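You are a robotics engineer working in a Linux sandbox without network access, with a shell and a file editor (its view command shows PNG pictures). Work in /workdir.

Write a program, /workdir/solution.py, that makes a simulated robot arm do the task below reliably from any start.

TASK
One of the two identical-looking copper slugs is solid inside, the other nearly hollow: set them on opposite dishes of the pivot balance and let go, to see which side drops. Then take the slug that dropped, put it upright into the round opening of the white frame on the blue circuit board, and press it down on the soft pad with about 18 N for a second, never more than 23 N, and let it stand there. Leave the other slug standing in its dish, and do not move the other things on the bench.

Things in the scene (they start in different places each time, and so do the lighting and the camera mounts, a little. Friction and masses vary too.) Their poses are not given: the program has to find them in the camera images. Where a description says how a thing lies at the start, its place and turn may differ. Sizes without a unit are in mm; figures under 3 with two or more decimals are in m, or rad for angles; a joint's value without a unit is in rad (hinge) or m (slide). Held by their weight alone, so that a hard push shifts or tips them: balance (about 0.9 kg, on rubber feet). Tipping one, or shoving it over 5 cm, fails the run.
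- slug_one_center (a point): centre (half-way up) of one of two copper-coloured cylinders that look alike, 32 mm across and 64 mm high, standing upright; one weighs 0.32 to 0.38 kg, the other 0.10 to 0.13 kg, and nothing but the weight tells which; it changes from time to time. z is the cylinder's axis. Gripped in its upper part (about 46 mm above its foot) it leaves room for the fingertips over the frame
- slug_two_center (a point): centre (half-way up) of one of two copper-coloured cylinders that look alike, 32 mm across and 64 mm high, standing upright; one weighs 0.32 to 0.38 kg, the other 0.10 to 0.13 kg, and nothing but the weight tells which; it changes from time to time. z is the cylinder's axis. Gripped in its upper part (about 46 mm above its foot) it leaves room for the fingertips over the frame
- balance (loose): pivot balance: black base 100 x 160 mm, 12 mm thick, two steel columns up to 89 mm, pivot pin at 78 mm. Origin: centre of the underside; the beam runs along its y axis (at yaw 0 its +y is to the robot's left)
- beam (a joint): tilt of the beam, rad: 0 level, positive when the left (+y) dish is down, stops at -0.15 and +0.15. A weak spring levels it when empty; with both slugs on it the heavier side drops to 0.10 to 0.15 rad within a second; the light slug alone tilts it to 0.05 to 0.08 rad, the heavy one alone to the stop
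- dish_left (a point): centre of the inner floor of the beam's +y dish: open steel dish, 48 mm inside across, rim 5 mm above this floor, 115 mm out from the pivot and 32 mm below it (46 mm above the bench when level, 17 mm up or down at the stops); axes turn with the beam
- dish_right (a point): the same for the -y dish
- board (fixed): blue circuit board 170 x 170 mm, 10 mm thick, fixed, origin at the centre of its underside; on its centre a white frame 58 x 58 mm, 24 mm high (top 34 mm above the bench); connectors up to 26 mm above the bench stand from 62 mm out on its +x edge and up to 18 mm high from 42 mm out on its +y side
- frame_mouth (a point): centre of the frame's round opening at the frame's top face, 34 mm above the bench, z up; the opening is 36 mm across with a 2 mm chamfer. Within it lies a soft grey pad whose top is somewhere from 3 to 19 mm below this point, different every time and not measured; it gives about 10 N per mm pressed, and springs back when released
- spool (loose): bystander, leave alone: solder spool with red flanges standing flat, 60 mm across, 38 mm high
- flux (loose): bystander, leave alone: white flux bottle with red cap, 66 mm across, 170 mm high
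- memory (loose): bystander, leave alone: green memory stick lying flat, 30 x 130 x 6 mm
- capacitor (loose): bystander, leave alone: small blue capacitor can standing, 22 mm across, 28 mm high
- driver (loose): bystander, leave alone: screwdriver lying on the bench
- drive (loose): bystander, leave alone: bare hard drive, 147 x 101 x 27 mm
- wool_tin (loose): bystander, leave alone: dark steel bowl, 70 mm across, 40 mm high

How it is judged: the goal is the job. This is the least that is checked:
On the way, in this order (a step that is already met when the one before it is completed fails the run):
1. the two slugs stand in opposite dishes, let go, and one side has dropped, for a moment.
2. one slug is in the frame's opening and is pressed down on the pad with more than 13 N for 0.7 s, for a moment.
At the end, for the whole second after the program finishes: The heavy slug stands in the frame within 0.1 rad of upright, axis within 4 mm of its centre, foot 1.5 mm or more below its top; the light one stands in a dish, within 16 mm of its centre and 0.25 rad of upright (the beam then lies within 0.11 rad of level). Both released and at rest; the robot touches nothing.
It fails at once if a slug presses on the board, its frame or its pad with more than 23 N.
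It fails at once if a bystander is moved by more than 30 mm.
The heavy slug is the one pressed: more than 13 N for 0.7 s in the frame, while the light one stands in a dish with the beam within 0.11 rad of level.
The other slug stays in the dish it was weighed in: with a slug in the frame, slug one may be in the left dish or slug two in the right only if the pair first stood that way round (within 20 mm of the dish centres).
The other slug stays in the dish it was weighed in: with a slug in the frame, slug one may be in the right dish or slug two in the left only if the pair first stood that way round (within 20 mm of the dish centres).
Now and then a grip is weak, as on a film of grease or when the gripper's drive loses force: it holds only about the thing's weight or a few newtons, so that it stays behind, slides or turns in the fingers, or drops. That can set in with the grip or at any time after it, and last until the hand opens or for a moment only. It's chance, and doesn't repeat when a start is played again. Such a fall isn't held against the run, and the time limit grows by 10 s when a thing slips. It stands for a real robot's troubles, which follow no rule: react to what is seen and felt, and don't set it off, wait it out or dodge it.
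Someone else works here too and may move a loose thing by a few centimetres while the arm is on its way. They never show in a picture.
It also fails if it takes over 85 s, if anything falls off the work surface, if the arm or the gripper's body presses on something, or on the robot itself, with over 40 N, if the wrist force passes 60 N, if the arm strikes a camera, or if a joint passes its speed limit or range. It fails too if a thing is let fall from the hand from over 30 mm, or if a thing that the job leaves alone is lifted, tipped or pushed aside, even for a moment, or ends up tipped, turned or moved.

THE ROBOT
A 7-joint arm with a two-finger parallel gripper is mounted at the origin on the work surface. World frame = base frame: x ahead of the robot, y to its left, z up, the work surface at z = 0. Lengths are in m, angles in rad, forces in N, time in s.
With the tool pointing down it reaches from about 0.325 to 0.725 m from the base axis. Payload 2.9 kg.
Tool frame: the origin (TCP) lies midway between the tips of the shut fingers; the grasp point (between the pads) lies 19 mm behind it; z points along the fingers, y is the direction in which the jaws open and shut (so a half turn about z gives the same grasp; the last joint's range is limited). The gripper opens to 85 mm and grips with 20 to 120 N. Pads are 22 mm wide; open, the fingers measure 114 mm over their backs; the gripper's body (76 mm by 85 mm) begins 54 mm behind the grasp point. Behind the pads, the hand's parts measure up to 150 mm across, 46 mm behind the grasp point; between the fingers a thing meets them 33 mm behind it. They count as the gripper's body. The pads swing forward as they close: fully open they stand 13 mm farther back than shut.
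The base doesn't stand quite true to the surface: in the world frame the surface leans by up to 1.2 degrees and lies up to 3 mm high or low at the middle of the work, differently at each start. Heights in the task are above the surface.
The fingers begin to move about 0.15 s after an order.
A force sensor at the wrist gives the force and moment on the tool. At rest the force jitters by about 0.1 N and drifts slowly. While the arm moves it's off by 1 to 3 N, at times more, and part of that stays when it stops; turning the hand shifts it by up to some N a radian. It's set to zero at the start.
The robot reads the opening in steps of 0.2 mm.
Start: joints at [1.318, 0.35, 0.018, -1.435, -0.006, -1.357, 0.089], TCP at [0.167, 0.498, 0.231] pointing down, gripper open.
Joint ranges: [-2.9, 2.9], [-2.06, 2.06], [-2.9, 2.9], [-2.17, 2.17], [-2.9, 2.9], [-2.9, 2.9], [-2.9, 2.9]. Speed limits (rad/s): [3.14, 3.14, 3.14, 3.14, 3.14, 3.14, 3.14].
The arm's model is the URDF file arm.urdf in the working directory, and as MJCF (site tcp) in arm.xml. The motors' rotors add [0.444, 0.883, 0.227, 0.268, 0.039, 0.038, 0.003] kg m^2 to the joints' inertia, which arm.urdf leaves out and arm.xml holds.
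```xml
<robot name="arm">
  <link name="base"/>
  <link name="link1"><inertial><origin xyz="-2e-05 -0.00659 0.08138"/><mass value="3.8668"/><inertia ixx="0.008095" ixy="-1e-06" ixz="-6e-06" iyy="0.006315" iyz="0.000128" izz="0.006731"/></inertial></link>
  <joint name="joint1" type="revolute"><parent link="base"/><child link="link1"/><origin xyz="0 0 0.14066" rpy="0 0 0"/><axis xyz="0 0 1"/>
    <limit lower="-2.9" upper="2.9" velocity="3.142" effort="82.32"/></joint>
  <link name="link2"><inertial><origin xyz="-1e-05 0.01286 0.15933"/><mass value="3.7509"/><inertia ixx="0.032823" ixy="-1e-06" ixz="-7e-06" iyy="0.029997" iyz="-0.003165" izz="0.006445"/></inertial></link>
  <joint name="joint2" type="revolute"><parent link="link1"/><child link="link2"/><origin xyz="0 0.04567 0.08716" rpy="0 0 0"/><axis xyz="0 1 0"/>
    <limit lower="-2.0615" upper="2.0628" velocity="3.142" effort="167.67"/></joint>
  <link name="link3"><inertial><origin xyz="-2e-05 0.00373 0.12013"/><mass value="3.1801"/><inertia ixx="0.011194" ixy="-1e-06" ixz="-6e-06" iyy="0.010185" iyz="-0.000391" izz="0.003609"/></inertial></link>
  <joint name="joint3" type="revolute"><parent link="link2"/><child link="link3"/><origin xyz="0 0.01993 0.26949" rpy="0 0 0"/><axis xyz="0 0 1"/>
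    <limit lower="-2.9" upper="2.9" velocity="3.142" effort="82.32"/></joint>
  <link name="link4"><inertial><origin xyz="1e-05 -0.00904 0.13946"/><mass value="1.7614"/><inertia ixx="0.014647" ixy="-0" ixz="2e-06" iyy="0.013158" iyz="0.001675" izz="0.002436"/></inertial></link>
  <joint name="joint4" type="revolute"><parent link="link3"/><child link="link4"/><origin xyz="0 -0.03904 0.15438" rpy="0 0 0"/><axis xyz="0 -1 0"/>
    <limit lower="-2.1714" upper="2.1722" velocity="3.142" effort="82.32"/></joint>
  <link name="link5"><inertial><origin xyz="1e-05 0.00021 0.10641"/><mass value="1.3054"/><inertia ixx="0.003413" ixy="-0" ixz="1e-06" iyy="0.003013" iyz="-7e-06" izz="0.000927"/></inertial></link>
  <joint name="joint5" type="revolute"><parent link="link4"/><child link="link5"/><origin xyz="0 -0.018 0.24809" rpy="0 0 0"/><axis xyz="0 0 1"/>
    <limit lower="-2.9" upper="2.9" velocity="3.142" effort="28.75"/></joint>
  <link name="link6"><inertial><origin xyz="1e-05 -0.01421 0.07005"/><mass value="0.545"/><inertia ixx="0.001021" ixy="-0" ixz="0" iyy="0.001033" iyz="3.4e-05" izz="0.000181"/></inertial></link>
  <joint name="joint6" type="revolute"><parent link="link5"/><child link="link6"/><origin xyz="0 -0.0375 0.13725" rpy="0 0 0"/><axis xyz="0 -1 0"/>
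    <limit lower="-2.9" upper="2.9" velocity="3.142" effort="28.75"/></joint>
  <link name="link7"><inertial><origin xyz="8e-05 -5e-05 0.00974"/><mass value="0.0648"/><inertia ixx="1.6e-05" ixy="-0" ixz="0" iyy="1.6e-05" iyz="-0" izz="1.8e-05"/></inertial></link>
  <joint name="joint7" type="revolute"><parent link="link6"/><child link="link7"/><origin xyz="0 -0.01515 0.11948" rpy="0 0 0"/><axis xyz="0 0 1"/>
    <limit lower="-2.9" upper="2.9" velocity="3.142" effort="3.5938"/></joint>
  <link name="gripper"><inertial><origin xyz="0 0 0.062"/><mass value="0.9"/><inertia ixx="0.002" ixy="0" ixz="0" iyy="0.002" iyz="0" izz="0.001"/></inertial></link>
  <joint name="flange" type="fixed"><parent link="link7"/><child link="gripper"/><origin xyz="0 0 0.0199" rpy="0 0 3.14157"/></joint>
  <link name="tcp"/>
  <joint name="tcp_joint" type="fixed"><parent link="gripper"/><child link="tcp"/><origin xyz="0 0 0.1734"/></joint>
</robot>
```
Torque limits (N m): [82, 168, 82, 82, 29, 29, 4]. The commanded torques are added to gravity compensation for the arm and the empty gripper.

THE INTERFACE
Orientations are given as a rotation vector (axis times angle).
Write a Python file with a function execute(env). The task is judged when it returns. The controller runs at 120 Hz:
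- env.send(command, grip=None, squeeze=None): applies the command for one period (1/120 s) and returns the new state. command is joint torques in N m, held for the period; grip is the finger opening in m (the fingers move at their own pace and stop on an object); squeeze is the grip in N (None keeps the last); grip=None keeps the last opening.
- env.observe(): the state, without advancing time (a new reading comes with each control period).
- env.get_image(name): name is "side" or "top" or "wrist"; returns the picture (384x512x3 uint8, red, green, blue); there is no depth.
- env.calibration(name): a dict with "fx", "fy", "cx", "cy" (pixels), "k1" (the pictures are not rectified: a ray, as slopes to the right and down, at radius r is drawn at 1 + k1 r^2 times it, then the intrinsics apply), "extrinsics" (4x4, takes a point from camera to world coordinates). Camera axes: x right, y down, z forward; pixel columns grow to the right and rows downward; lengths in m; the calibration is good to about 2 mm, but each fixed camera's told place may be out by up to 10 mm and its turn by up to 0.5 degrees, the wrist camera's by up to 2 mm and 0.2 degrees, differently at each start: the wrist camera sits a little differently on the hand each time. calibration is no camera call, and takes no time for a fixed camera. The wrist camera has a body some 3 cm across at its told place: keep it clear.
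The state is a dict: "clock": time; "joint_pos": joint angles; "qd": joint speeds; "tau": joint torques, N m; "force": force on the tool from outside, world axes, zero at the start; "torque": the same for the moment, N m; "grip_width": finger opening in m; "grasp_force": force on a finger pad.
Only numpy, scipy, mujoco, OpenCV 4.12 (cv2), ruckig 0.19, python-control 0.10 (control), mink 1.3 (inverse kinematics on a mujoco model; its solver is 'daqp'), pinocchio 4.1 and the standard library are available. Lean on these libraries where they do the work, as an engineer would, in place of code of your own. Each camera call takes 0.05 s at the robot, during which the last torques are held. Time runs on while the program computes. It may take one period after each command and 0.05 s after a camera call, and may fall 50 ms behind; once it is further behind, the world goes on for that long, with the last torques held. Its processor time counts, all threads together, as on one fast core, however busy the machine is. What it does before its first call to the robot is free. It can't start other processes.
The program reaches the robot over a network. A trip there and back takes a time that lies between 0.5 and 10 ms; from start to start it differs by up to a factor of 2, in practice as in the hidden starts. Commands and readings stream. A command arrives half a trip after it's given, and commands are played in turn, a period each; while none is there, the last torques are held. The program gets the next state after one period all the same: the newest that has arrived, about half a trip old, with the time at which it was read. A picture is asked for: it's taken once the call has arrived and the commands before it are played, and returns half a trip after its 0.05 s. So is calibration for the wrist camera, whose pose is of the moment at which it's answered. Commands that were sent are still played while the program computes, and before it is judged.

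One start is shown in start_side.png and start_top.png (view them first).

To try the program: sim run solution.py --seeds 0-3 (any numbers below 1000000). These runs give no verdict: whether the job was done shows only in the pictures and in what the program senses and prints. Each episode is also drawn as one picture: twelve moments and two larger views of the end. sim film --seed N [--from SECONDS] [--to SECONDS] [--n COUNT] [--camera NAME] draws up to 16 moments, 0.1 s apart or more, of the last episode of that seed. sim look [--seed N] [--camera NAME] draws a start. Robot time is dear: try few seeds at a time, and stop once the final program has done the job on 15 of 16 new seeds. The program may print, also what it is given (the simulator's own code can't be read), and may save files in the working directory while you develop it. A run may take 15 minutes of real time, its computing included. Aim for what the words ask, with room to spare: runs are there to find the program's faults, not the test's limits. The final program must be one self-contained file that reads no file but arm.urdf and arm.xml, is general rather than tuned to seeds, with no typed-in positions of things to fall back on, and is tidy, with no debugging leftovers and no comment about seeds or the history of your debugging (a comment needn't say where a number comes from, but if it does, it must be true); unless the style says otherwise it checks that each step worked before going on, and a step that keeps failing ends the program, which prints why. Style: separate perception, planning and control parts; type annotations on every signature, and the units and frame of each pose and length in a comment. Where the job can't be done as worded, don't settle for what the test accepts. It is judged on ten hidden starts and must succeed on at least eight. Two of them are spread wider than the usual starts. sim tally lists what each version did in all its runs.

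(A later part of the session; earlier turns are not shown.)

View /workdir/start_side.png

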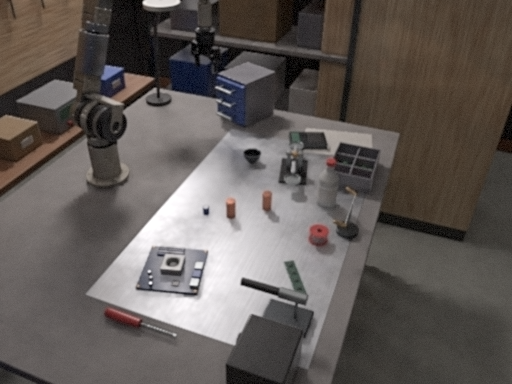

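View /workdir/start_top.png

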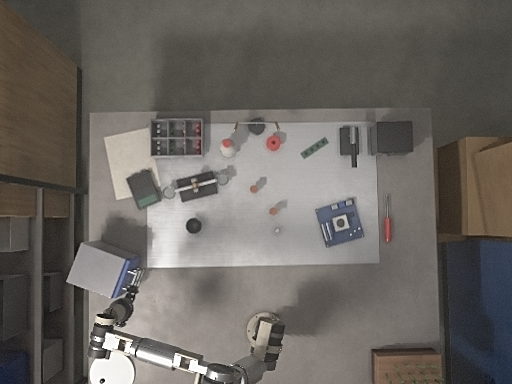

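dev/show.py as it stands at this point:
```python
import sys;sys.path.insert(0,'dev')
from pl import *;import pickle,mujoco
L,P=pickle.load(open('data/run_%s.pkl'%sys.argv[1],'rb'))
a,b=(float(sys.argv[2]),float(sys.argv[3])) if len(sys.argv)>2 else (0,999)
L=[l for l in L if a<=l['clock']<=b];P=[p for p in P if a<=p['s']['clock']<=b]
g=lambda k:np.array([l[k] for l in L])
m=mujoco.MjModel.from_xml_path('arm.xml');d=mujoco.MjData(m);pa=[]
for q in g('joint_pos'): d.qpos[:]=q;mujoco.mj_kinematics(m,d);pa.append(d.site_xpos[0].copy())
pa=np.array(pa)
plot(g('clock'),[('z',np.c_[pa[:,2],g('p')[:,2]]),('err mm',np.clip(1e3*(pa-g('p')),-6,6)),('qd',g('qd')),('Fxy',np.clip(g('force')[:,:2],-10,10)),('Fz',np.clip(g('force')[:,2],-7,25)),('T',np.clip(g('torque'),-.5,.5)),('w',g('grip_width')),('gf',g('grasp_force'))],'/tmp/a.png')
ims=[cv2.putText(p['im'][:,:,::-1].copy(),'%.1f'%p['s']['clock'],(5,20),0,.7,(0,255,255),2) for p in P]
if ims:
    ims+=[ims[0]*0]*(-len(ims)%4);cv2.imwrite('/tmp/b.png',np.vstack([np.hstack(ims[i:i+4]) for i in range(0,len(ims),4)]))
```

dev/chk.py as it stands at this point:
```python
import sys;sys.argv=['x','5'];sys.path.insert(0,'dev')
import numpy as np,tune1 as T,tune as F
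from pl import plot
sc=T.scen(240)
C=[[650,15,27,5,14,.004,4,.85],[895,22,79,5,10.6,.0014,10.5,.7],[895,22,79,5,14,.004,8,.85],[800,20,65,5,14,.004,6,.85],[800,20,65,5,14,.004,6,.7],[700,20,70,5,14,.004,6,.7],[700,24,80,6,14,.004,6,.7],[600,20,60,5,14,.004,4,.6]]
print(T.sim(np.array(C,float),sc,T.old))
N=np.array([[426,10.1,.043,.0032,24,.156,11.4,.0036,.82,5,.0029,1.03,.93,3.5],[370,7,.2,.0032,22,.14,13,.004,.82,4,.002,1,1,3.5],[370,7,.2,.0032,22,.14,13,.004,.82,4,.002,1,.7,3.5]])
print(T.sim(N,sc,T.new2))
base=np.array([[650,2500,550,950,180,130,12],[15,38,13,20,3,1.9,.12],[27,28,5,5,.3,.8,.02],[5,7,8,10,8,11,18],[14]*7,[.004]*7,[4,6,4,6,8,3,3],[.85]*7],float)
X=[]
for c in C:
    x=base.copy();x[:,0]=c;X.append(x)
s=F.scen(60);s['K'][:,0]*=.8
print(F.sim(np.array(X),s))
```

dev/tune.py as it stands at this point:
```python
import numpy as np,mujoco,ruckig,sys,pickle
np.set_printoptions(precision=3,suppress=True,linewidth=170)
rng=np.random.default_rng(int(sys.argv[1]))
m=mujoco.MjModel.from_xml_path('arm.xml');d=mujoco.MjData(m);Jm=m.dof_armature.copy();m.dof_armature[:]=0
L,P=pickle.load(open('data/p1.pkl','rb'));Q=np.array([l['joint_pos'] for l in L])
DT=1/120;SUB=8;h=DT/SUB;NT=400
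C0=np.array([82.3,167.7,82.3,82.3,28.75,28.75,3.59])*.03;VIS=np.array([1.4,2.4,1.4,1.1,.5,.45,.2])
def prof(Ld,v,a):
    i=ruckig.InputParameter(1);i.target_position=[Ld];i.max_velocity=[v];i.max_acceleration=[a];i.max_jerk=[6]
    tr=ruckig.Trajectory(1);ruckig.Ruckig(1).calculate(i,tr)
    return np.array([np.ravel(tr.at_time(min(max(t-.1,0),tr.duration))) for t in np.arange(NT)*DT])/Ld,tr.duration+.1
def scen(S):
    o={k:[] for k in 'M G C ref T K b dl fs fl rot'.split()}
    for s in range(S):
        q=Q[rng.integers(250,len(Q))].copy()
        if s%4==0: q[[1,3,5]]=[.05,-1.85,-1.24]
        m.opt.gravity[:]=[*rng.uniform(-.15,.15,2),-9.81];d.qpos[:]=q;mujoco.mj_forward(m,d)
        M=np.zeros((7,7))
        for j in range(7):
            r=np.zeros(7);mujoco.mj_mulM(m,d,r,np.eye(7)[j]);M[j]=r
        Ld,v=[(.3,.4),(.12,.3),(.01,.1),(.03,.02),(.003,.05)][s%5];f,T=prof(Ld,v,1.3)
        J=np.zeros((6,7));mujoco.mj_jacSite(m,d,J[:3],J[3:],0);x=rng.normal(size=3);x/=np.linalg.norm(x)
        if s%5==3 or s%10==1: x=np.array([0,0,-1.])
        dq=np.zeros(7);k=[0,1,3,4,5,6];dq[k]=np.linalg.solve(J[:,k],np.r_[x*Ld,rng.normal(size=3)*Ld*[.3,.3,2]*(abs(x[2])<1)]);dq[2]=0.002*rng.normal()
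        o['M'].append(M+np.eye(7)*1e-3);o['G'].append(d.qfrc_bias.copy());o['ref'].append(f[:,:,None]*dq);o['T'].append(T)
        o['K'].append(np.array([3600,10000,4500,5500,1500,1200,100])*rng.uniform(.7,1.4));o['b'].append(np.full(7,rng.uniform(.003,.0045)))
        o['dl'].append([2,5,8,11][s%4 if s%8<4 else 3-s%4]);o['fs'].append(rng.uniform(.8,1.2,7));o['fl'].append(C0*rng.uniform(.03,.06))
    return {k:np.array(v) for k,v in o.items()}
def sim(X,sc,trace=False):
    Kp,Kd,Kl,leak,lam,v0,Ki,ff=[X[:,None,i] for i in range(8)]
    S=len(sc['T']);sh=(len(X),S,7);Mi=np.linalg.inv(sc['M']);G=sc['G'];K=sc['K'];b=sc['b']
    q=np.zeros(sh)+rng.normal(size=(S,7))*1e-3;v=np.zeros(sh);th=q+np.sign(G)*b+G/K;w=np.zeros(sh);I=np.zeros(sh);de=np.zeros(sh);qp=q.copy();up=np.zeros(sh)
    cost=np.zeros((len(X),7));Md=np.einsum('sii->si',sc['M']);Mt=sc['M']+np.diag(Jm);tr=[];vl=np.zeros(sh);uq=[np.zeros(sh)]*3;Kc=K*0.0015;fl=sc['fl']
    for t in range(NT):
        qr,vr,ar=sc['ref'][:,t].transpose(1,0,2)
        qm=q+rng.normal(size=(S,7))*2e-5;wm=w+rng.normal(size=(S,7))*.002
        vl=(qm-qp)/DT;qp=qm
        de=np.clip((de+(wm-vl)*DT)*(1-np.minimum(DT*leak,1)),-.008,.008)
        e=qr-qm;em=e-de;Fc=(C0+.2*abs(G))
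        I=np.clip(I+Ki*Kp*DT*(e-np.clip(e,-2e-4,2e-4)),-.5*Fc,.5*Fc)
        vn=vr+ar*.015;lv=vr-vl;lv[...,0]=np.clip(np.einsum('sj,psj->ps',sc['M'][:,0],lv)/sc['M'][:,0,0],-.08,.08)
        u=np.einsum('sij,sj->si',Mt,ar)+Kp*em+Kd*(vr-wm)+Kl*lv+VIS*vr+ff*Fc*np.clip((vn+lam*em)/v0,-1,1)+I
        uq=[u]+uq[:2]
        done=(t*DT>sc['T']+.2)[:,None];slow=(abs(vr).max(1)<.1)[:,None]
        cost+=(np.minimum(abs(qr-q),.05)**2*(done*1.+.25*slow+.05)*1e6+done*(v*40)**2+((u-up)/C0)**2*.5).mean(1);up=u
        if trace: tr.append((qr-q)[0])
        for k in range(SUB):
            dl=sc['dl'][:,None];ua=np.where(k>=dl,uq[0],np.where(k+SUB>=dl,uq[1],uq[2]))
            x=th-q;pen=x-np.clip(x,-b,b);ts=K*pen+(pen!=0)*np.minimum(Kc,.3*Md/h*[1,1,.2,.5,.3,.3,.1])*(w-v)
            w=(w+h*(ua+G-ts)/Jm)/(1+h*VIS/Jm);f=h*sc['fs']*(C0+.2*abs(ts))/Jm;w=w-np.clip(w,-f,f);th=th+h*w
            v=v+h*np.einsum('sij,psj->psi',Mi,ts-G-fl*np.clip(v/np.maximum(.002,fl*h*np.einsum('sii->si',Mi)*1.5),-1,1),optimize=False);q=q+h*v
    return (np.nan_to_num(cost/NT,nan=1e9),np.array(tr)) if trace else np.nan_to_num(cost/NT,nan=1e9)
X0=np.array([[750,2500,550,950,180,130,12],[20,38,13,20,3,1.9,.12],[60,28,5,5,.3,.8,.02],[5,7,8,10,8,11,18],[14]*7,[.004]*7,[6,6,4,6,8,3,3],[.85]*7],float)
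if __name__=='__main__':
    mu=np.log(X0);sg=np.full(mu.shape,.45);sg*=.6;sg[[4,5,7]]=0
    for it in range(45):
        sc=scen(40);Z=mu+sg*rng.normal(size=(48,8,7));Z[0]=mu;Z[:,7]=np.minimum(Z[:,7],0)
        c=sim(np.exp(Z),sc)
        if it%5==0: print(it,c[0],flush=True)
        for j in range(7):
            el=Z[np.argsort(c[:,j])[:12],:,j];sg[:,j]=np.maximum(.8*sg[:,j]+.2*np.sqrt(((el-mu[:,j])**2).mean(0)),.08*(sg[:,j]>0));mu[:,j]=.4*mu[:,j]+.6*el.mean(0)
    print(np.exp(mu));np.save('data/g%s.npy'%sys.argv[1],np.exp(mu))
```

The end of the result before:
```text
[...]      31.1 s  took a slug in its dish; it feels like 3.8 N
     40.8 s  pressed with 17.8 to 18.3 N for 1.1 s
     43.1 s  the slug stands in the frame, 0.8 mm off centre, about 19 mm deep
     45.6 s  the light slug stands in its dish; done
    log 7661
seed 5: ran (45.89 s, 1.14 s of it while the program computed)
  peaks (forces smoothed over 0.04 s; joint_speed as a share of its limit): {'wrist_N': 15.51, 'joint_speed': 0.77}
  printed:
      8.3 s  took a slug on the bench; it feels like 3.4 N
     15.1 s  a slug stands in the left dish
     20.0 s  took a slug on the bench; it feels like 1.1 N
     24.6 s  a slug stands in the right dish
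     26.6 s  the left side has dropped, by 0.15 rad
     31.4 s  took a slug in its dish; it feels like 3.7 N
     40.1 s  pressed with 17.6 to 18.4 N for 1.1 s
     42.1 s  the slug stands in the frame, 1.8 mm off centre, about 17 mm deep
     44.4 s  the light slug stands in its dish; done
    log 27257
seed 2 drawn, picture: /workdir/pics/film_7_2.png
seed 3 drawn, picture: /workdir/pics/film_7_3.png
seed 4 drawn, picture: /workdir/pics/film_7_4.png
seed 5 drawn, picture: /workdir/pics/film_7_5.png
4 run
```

```bash
cd /workdir; python dev/show.py 95109
```

View /tmp/a.png

View /tmp/b.png

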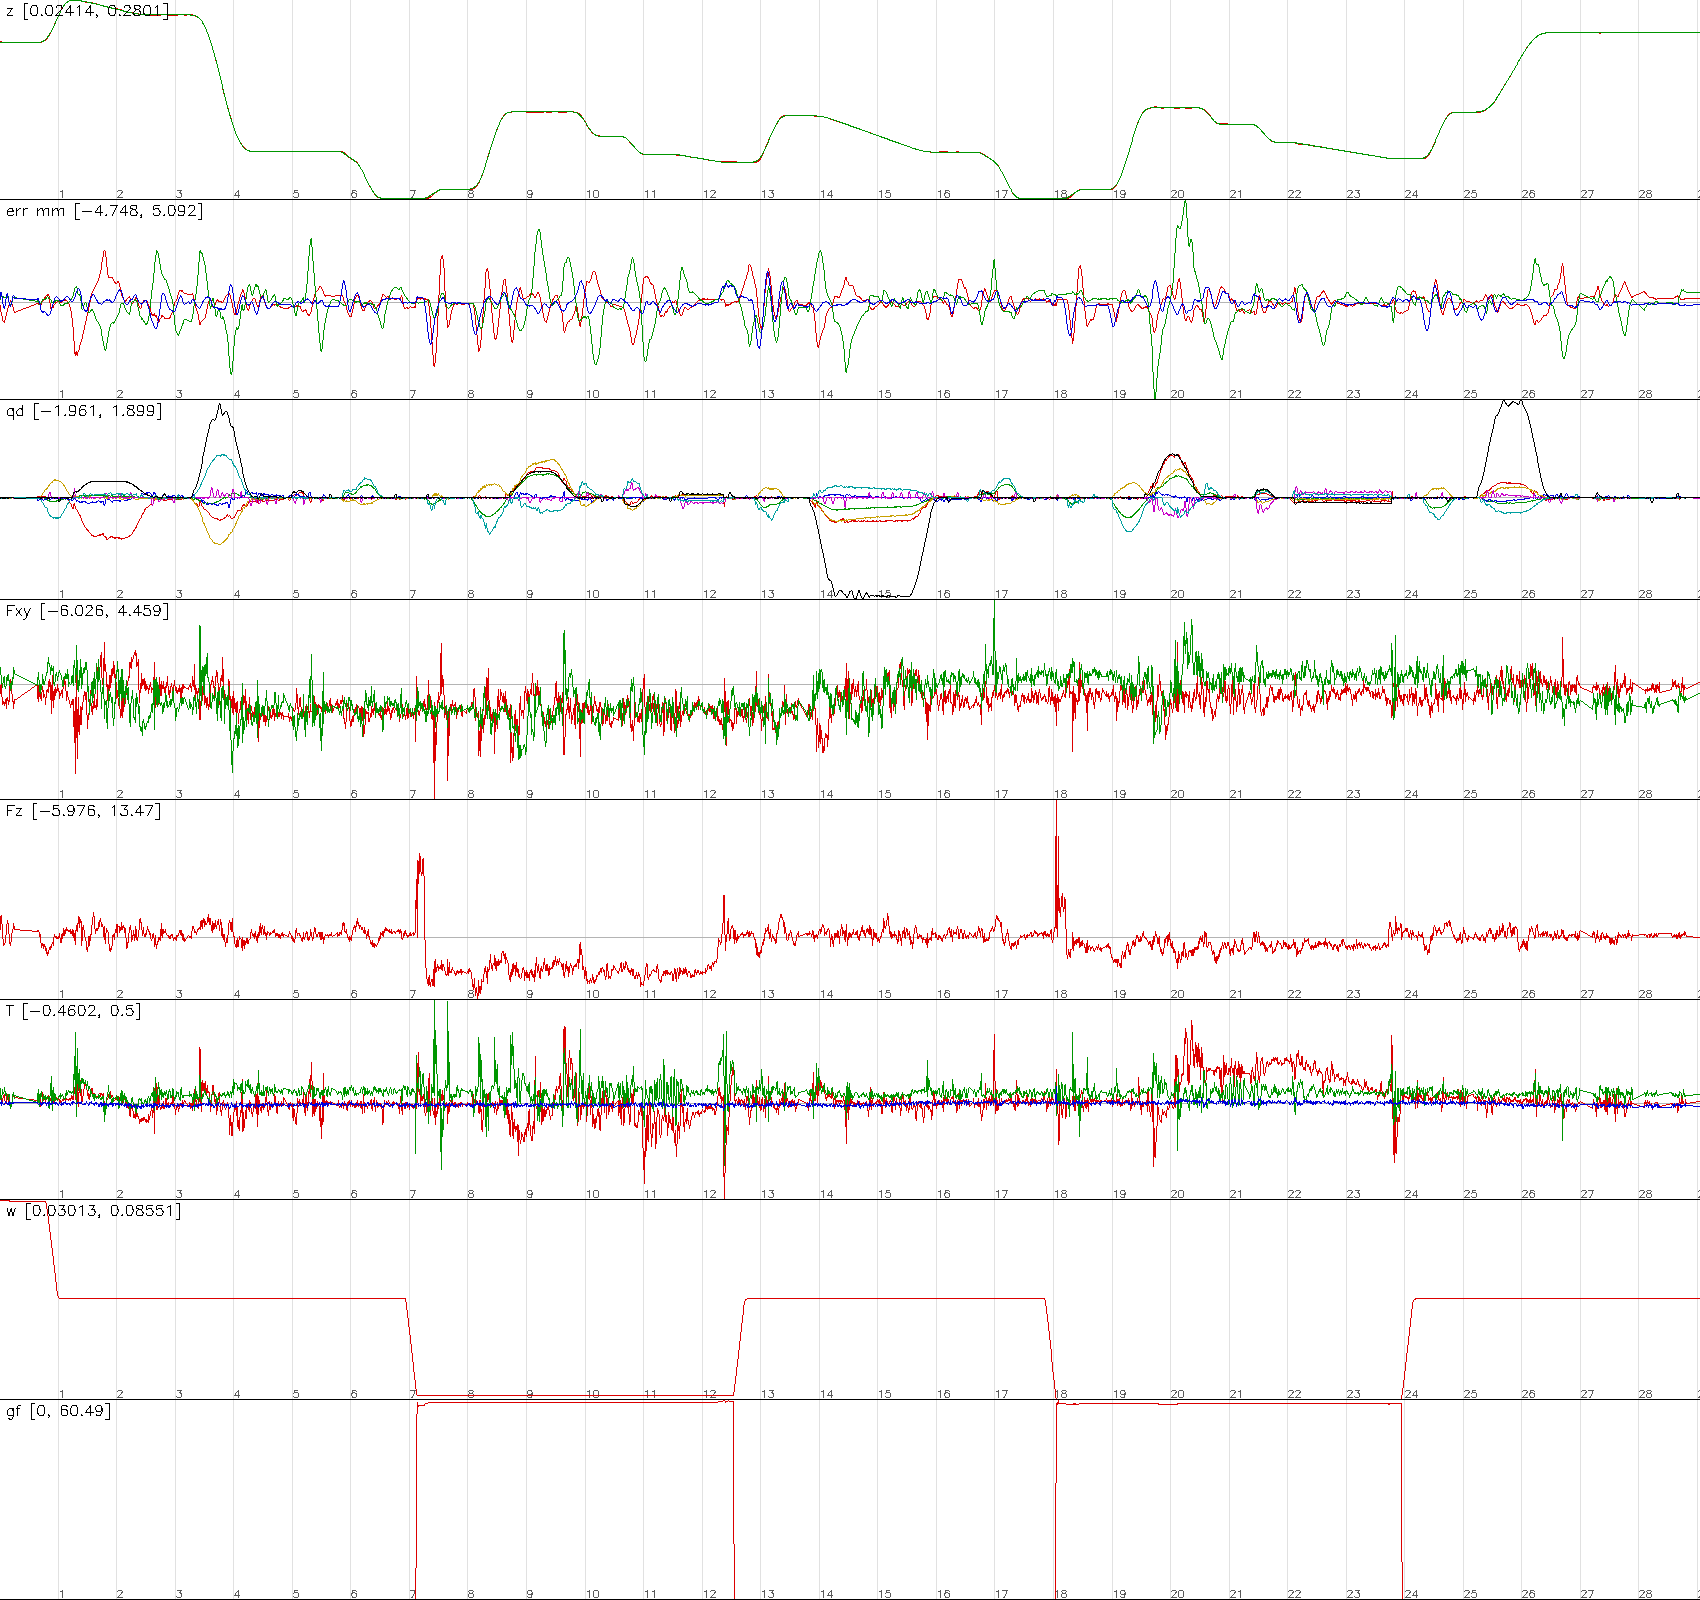

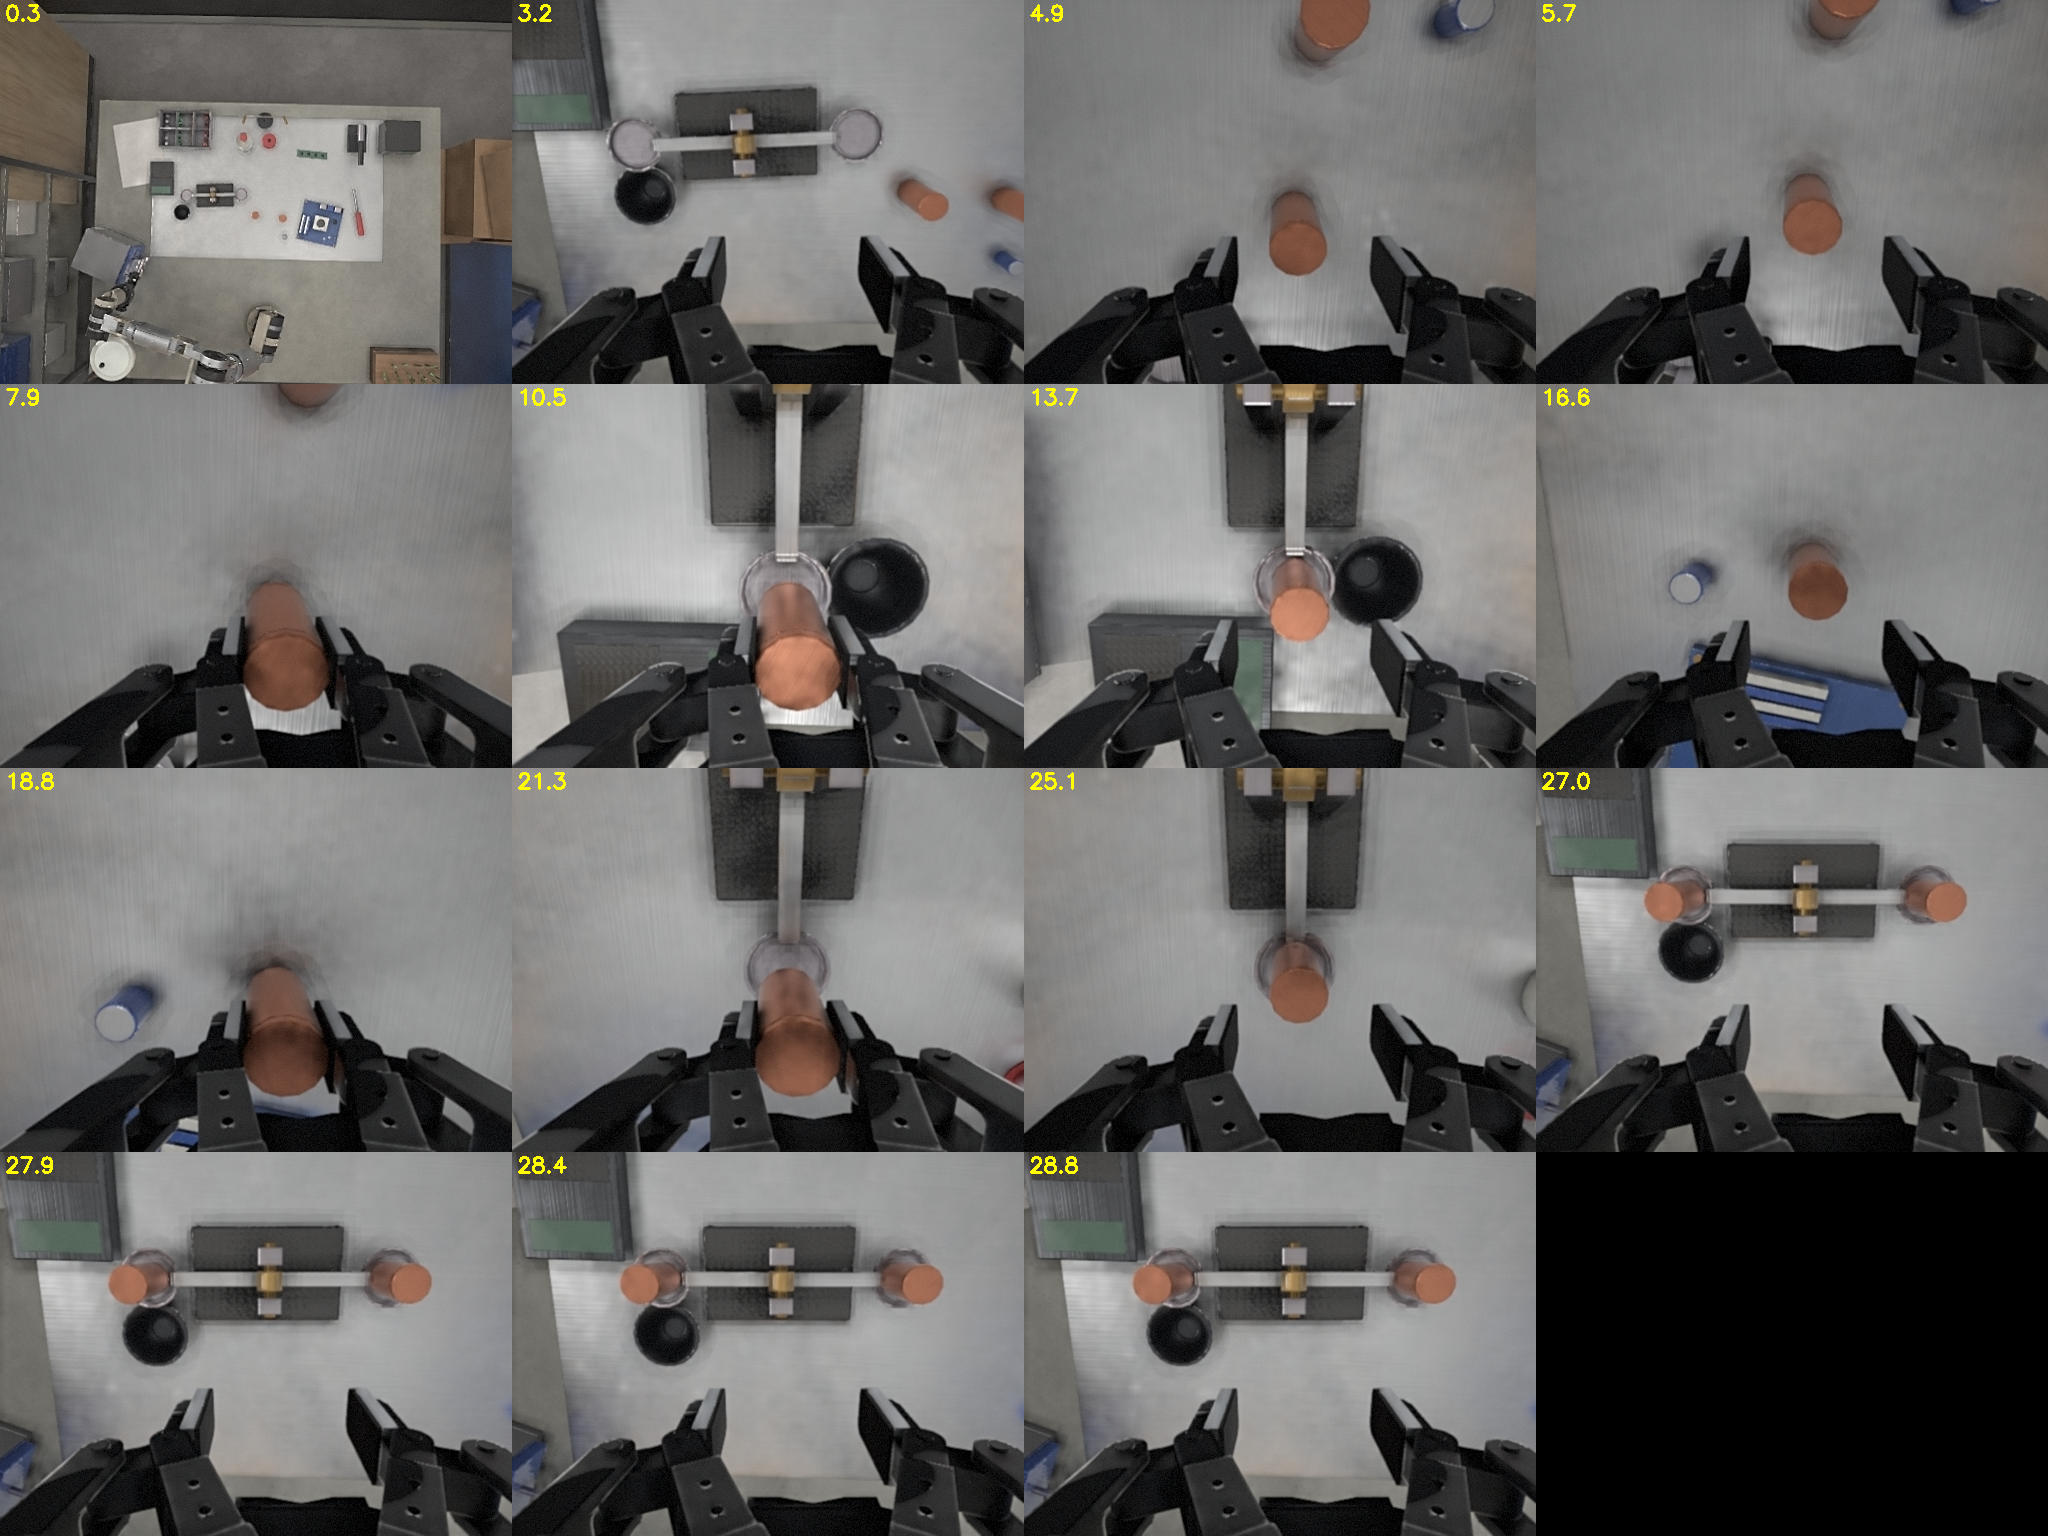

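```bash
cd /workdir; python dev/show.py 27257 28 44.5
```

View /tmp/a.png

View /tmp/b.png

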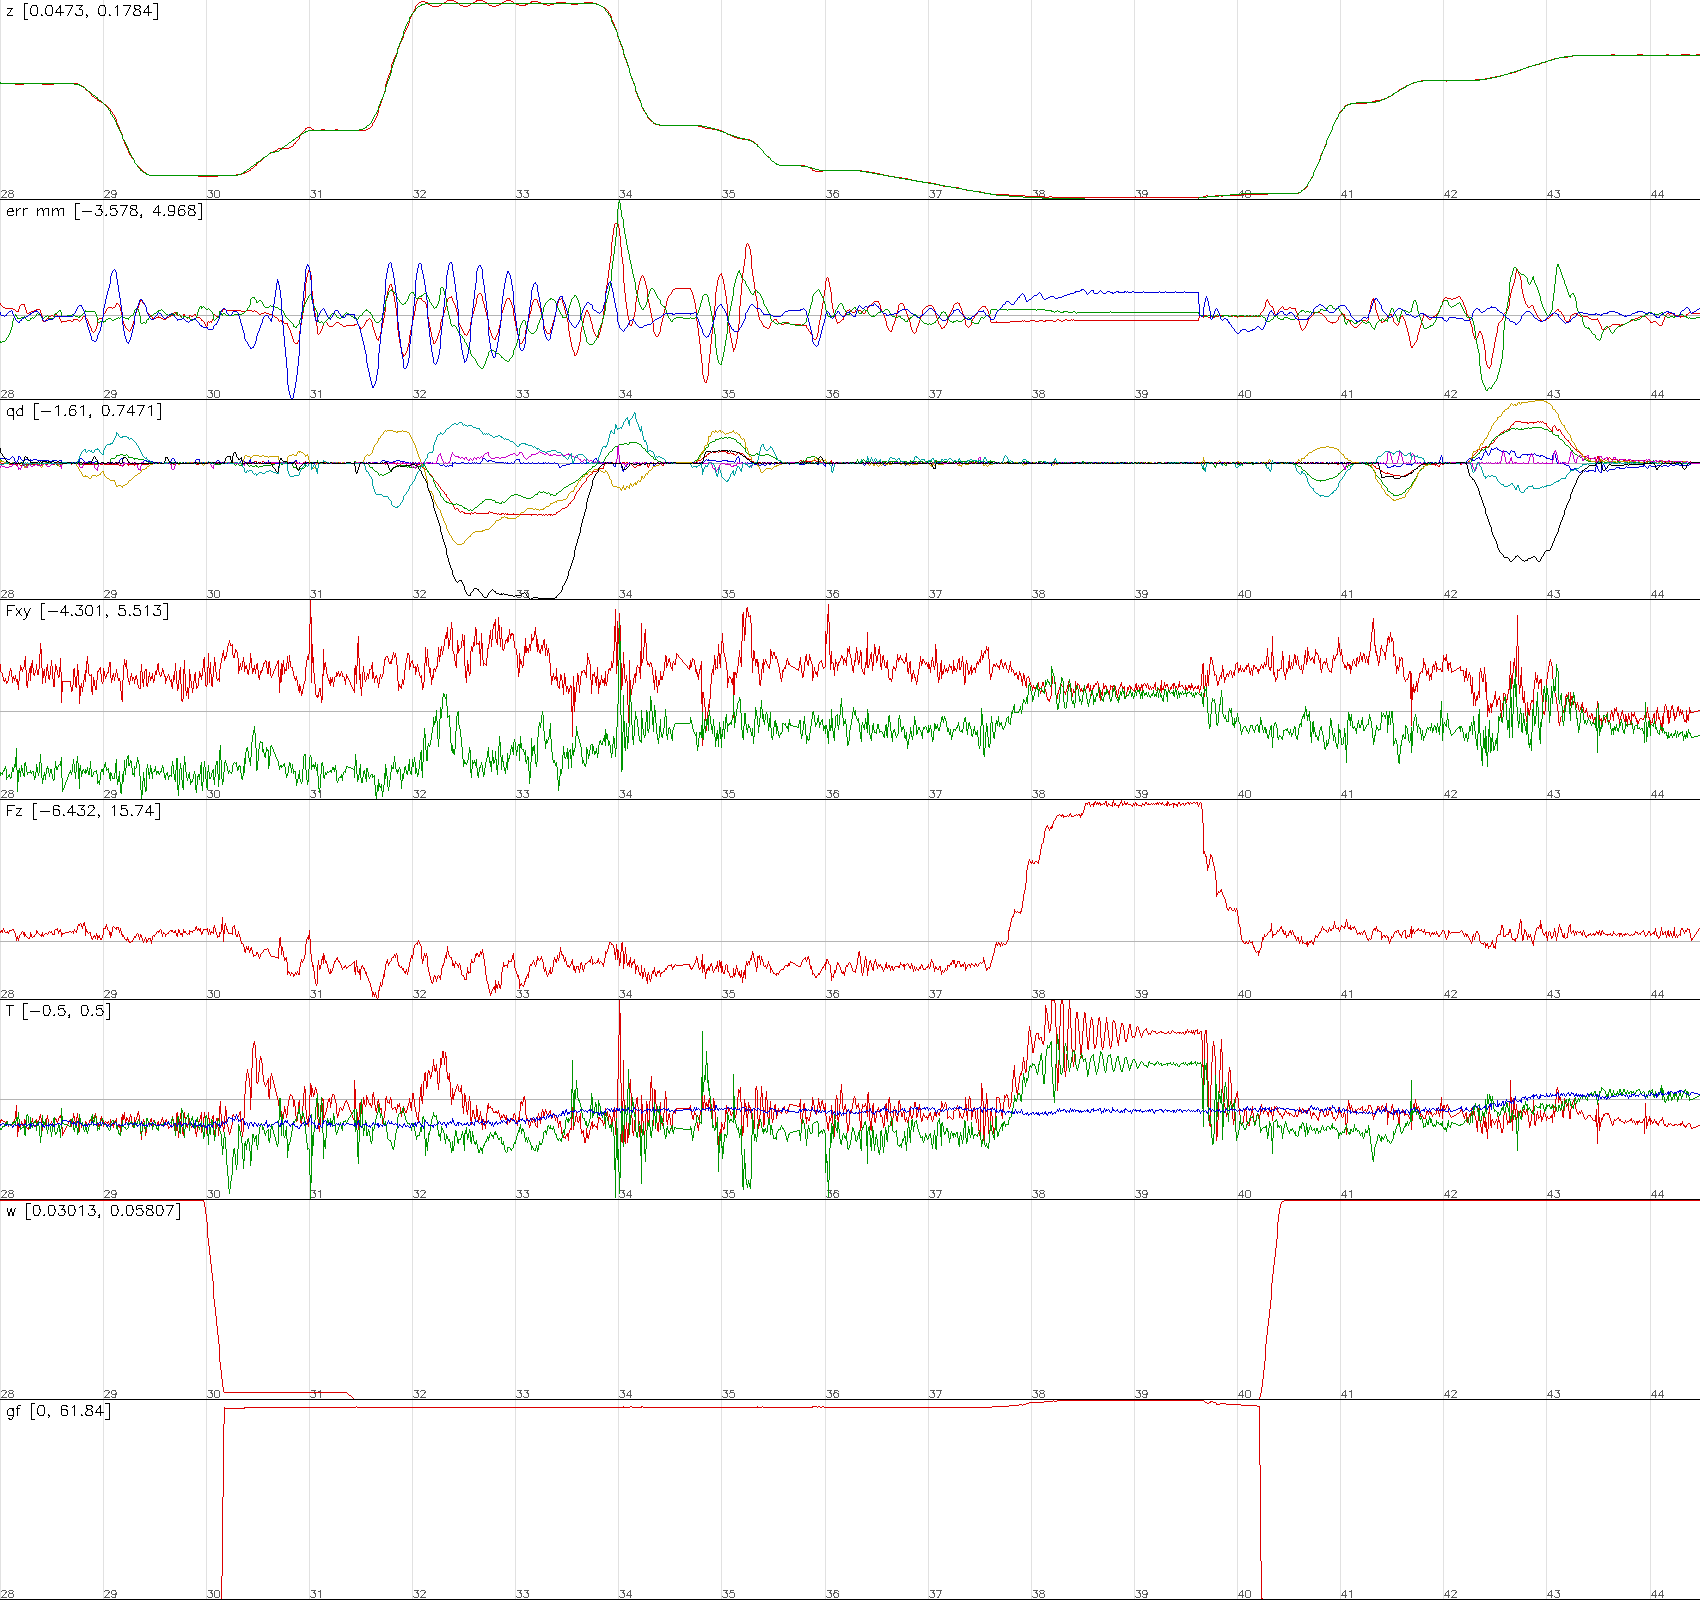

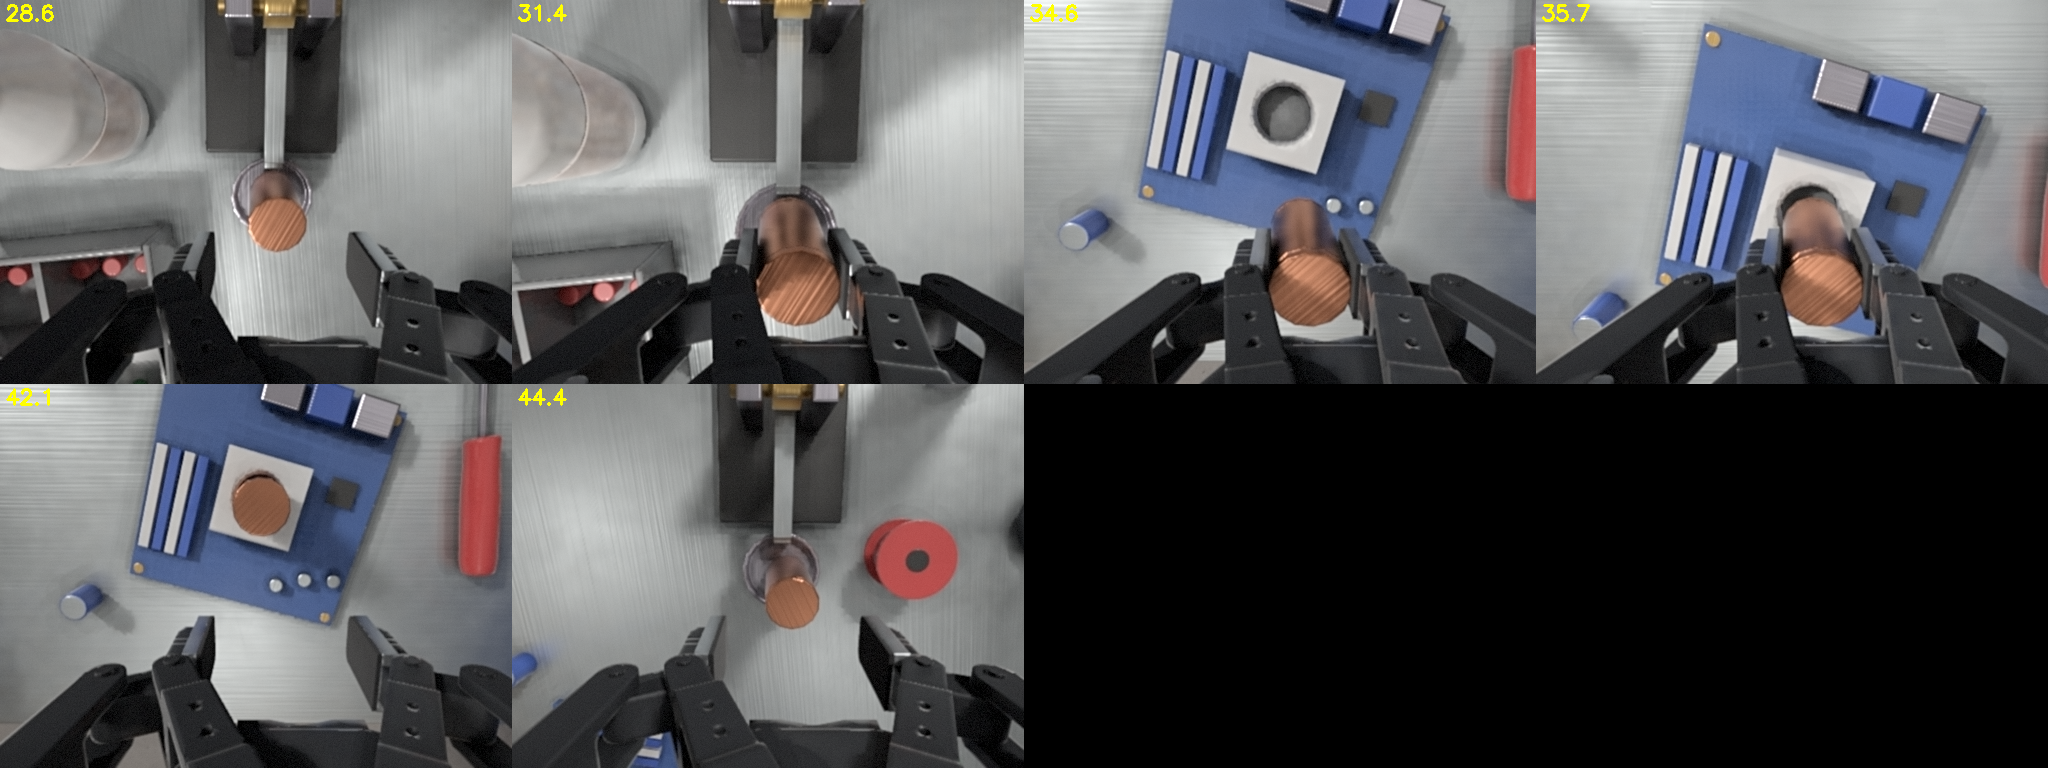

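```bash
cd /workdir; python - <<'E'
import pickle,numpy as np,glob
for f in glob.glob('data/run_*.pkl'):
    L,P=pickle.load(open(f,'rb'));u=np.array([l['u'] for l in L]);t=np.array([l['tau'] for l in L])
    du,dt=np.diff(u[:,1]),np.diff(t[:,1]);print(f,[round(np.corrcoef(np.roll(du,k),dt)[0,1],2) for k in range(4)])
E
python - <<'E'
s=open('/workdir/dev/tune.py').read()
s=s.replace("[2,5,8,11][s%4 if s%8<4 else 3-s%4]","[4,7,10,13][s%4 if s%8<4 else 3-s%4]")
s=s.replace("        if s%4==0: q[[1,3,5]]=[.05,-1.85,-1.24]","        if s%4==0: q[[1,3,5]]=[.05,-1.85,-1.24]\n        if s%4==1: q[[1,3,5]]=[.87,-.9,-1.37]")
s=s.replace("(done*1.+.25*slow+.05)","(done*1.+.5*slow+.3)").replace("o['fs'].append(rng.uniform(.8,1.2,7))","o['fs'].append(rng.uniform(.75,1.25,7))")
s=s.replace("[750,2500,550,950,180,130,12],[20,38,13,20,3,1.9,.12],[60,28,5,5,.3,.8,.02],[5,7,8,10,8,11,18]","[680,2500,550,950,180,130,12],[22,45,11,22,3.3,1.9,.12],[65,40,5,5,.3,.8,.02],[6,7,7,11,6,14,18]")
open('/workdir/dev/tune.py','w').write(s)
E
cat > dev/chk.py <<'E'
import sys;sys.argv=['x','5'];sys.path.insert(0,'dev')
import numpy as np,tune as F
base=np.array([[680,2500,550,950,180,130,12],[22,38,11,20,3.3,1.9,.12],[65,28,5,5,.3,.8,.02],[6,7,7,11,6,14,18],[14]*7,[.004]*7,[8,7,5,7,12,3,3],[.85]*7],float)
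X=[base]
def v(**k):
    x=base.copy()
    for n,a in k.items(): x['pdlk__i'.index(n[0]),int(n[1])-1]=a
    X.append(x);return k
K=[{},v(d2=55,i2=4),v(d2=50,l2=55,i2=4),v(d2=65,l2=45,i2=4,d4=24,i4=4),v(d2=55,l2=45,i2=4,p2=2200,d4=24,l4=8,i4=4),v(d2=55,l2=45,i2=4,p2=2200,d4=24,l4=8,i4=4,l6=2,d6=2),v(d2=55,l2=45,i2=4,p2=2200,d4=24,l4=8,i4=4,l6=1.5,d6=2.4,d5=2.8,p5=150,i5=6),v(d2=80,l2=30,i2=4)]
s=F.scen(80)
for k,c in zip(K,F.sim(np.array(X),s)): print(c,k)
E
python dev/chk.py
```

```text
data/run_27257.pkl [np.float64(-0.09), np.float64(0.99), np.float64(-0.07), np.float64(-0.07)]
data/run_10398.pkl [np.float64(0.99), np.float64(-0.12), np.float64(-0.11), np.float64(0.03)]
data/run_7661.pkl [np.float64(-0.08), np.float64(0.99), np.float64(-0.05), np.float64(-0.1)]
data/run_72306.pkl [np.float64(0.99), np.float64(-0.11), np.float64(-0.1), np.float64(0.02)]
data/run_95109.pkl [np.float64(-0.12), np.float64(0.99), np.float64(-0.1), np.float64(-0.1)]
[6.481 1.394 4.056 0.888 9.957 4.869 2.709] {}
[ 13.458   7.881  21.824  17.319 300.263  26.943  19.588] {'d2': 55, 'i2': 4}
[ 180.212   98.876  182.909  206.878 7174.071 1155.331  302.523] {'d2': 50, 'l2': 55, 'i2': 4}
[2.565e+09 1.169e+10 3.127e+10 6.342e+10 2.023e+11 1.020e+11 3.004e+09] {'d2': 65, 'l2': 45, 'i2': 4, 'd4': 24, 'i4': 4}
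[ 19.376  11.303  37.092  42.85  663.372 141.574  35.209] {'d2': 55, 'l2': 45, 'i2': 4, 'p2': 2200, 'd4': 24, 'l4': 8, 'i4': 4}
[6.149e+13 1.594e+15 5.680e+14 1.130e+16 4.796e+15 4.825e+16 6.552e+13] {'d2': 55, 'l2': 45, 'i2': 4, 'p2': 2200, 'd4': 24, 'l4': 8, 'i4': 4, 'l6': 2, 'd6': 2}
[  35.341   32.896   54.091  171.684  110.262 1366.376    8.111] {'d2': 55, 'l2': 45, 'i2': 4, 'p2': 2200, 'd4': 24, 'l4': 8, 'i4': 4, 'l6': 1.5, 'd6': 2.4, 'd5': 2.8, 'p5': 150, 'i5': 6}
[7.294e+06 2.675e+08 5.814e+06 5.046e+07 4.067e+07 2.157e+07 1.526e+05] {'d2': 80, 'l2': 30, 'i2': 4}
```

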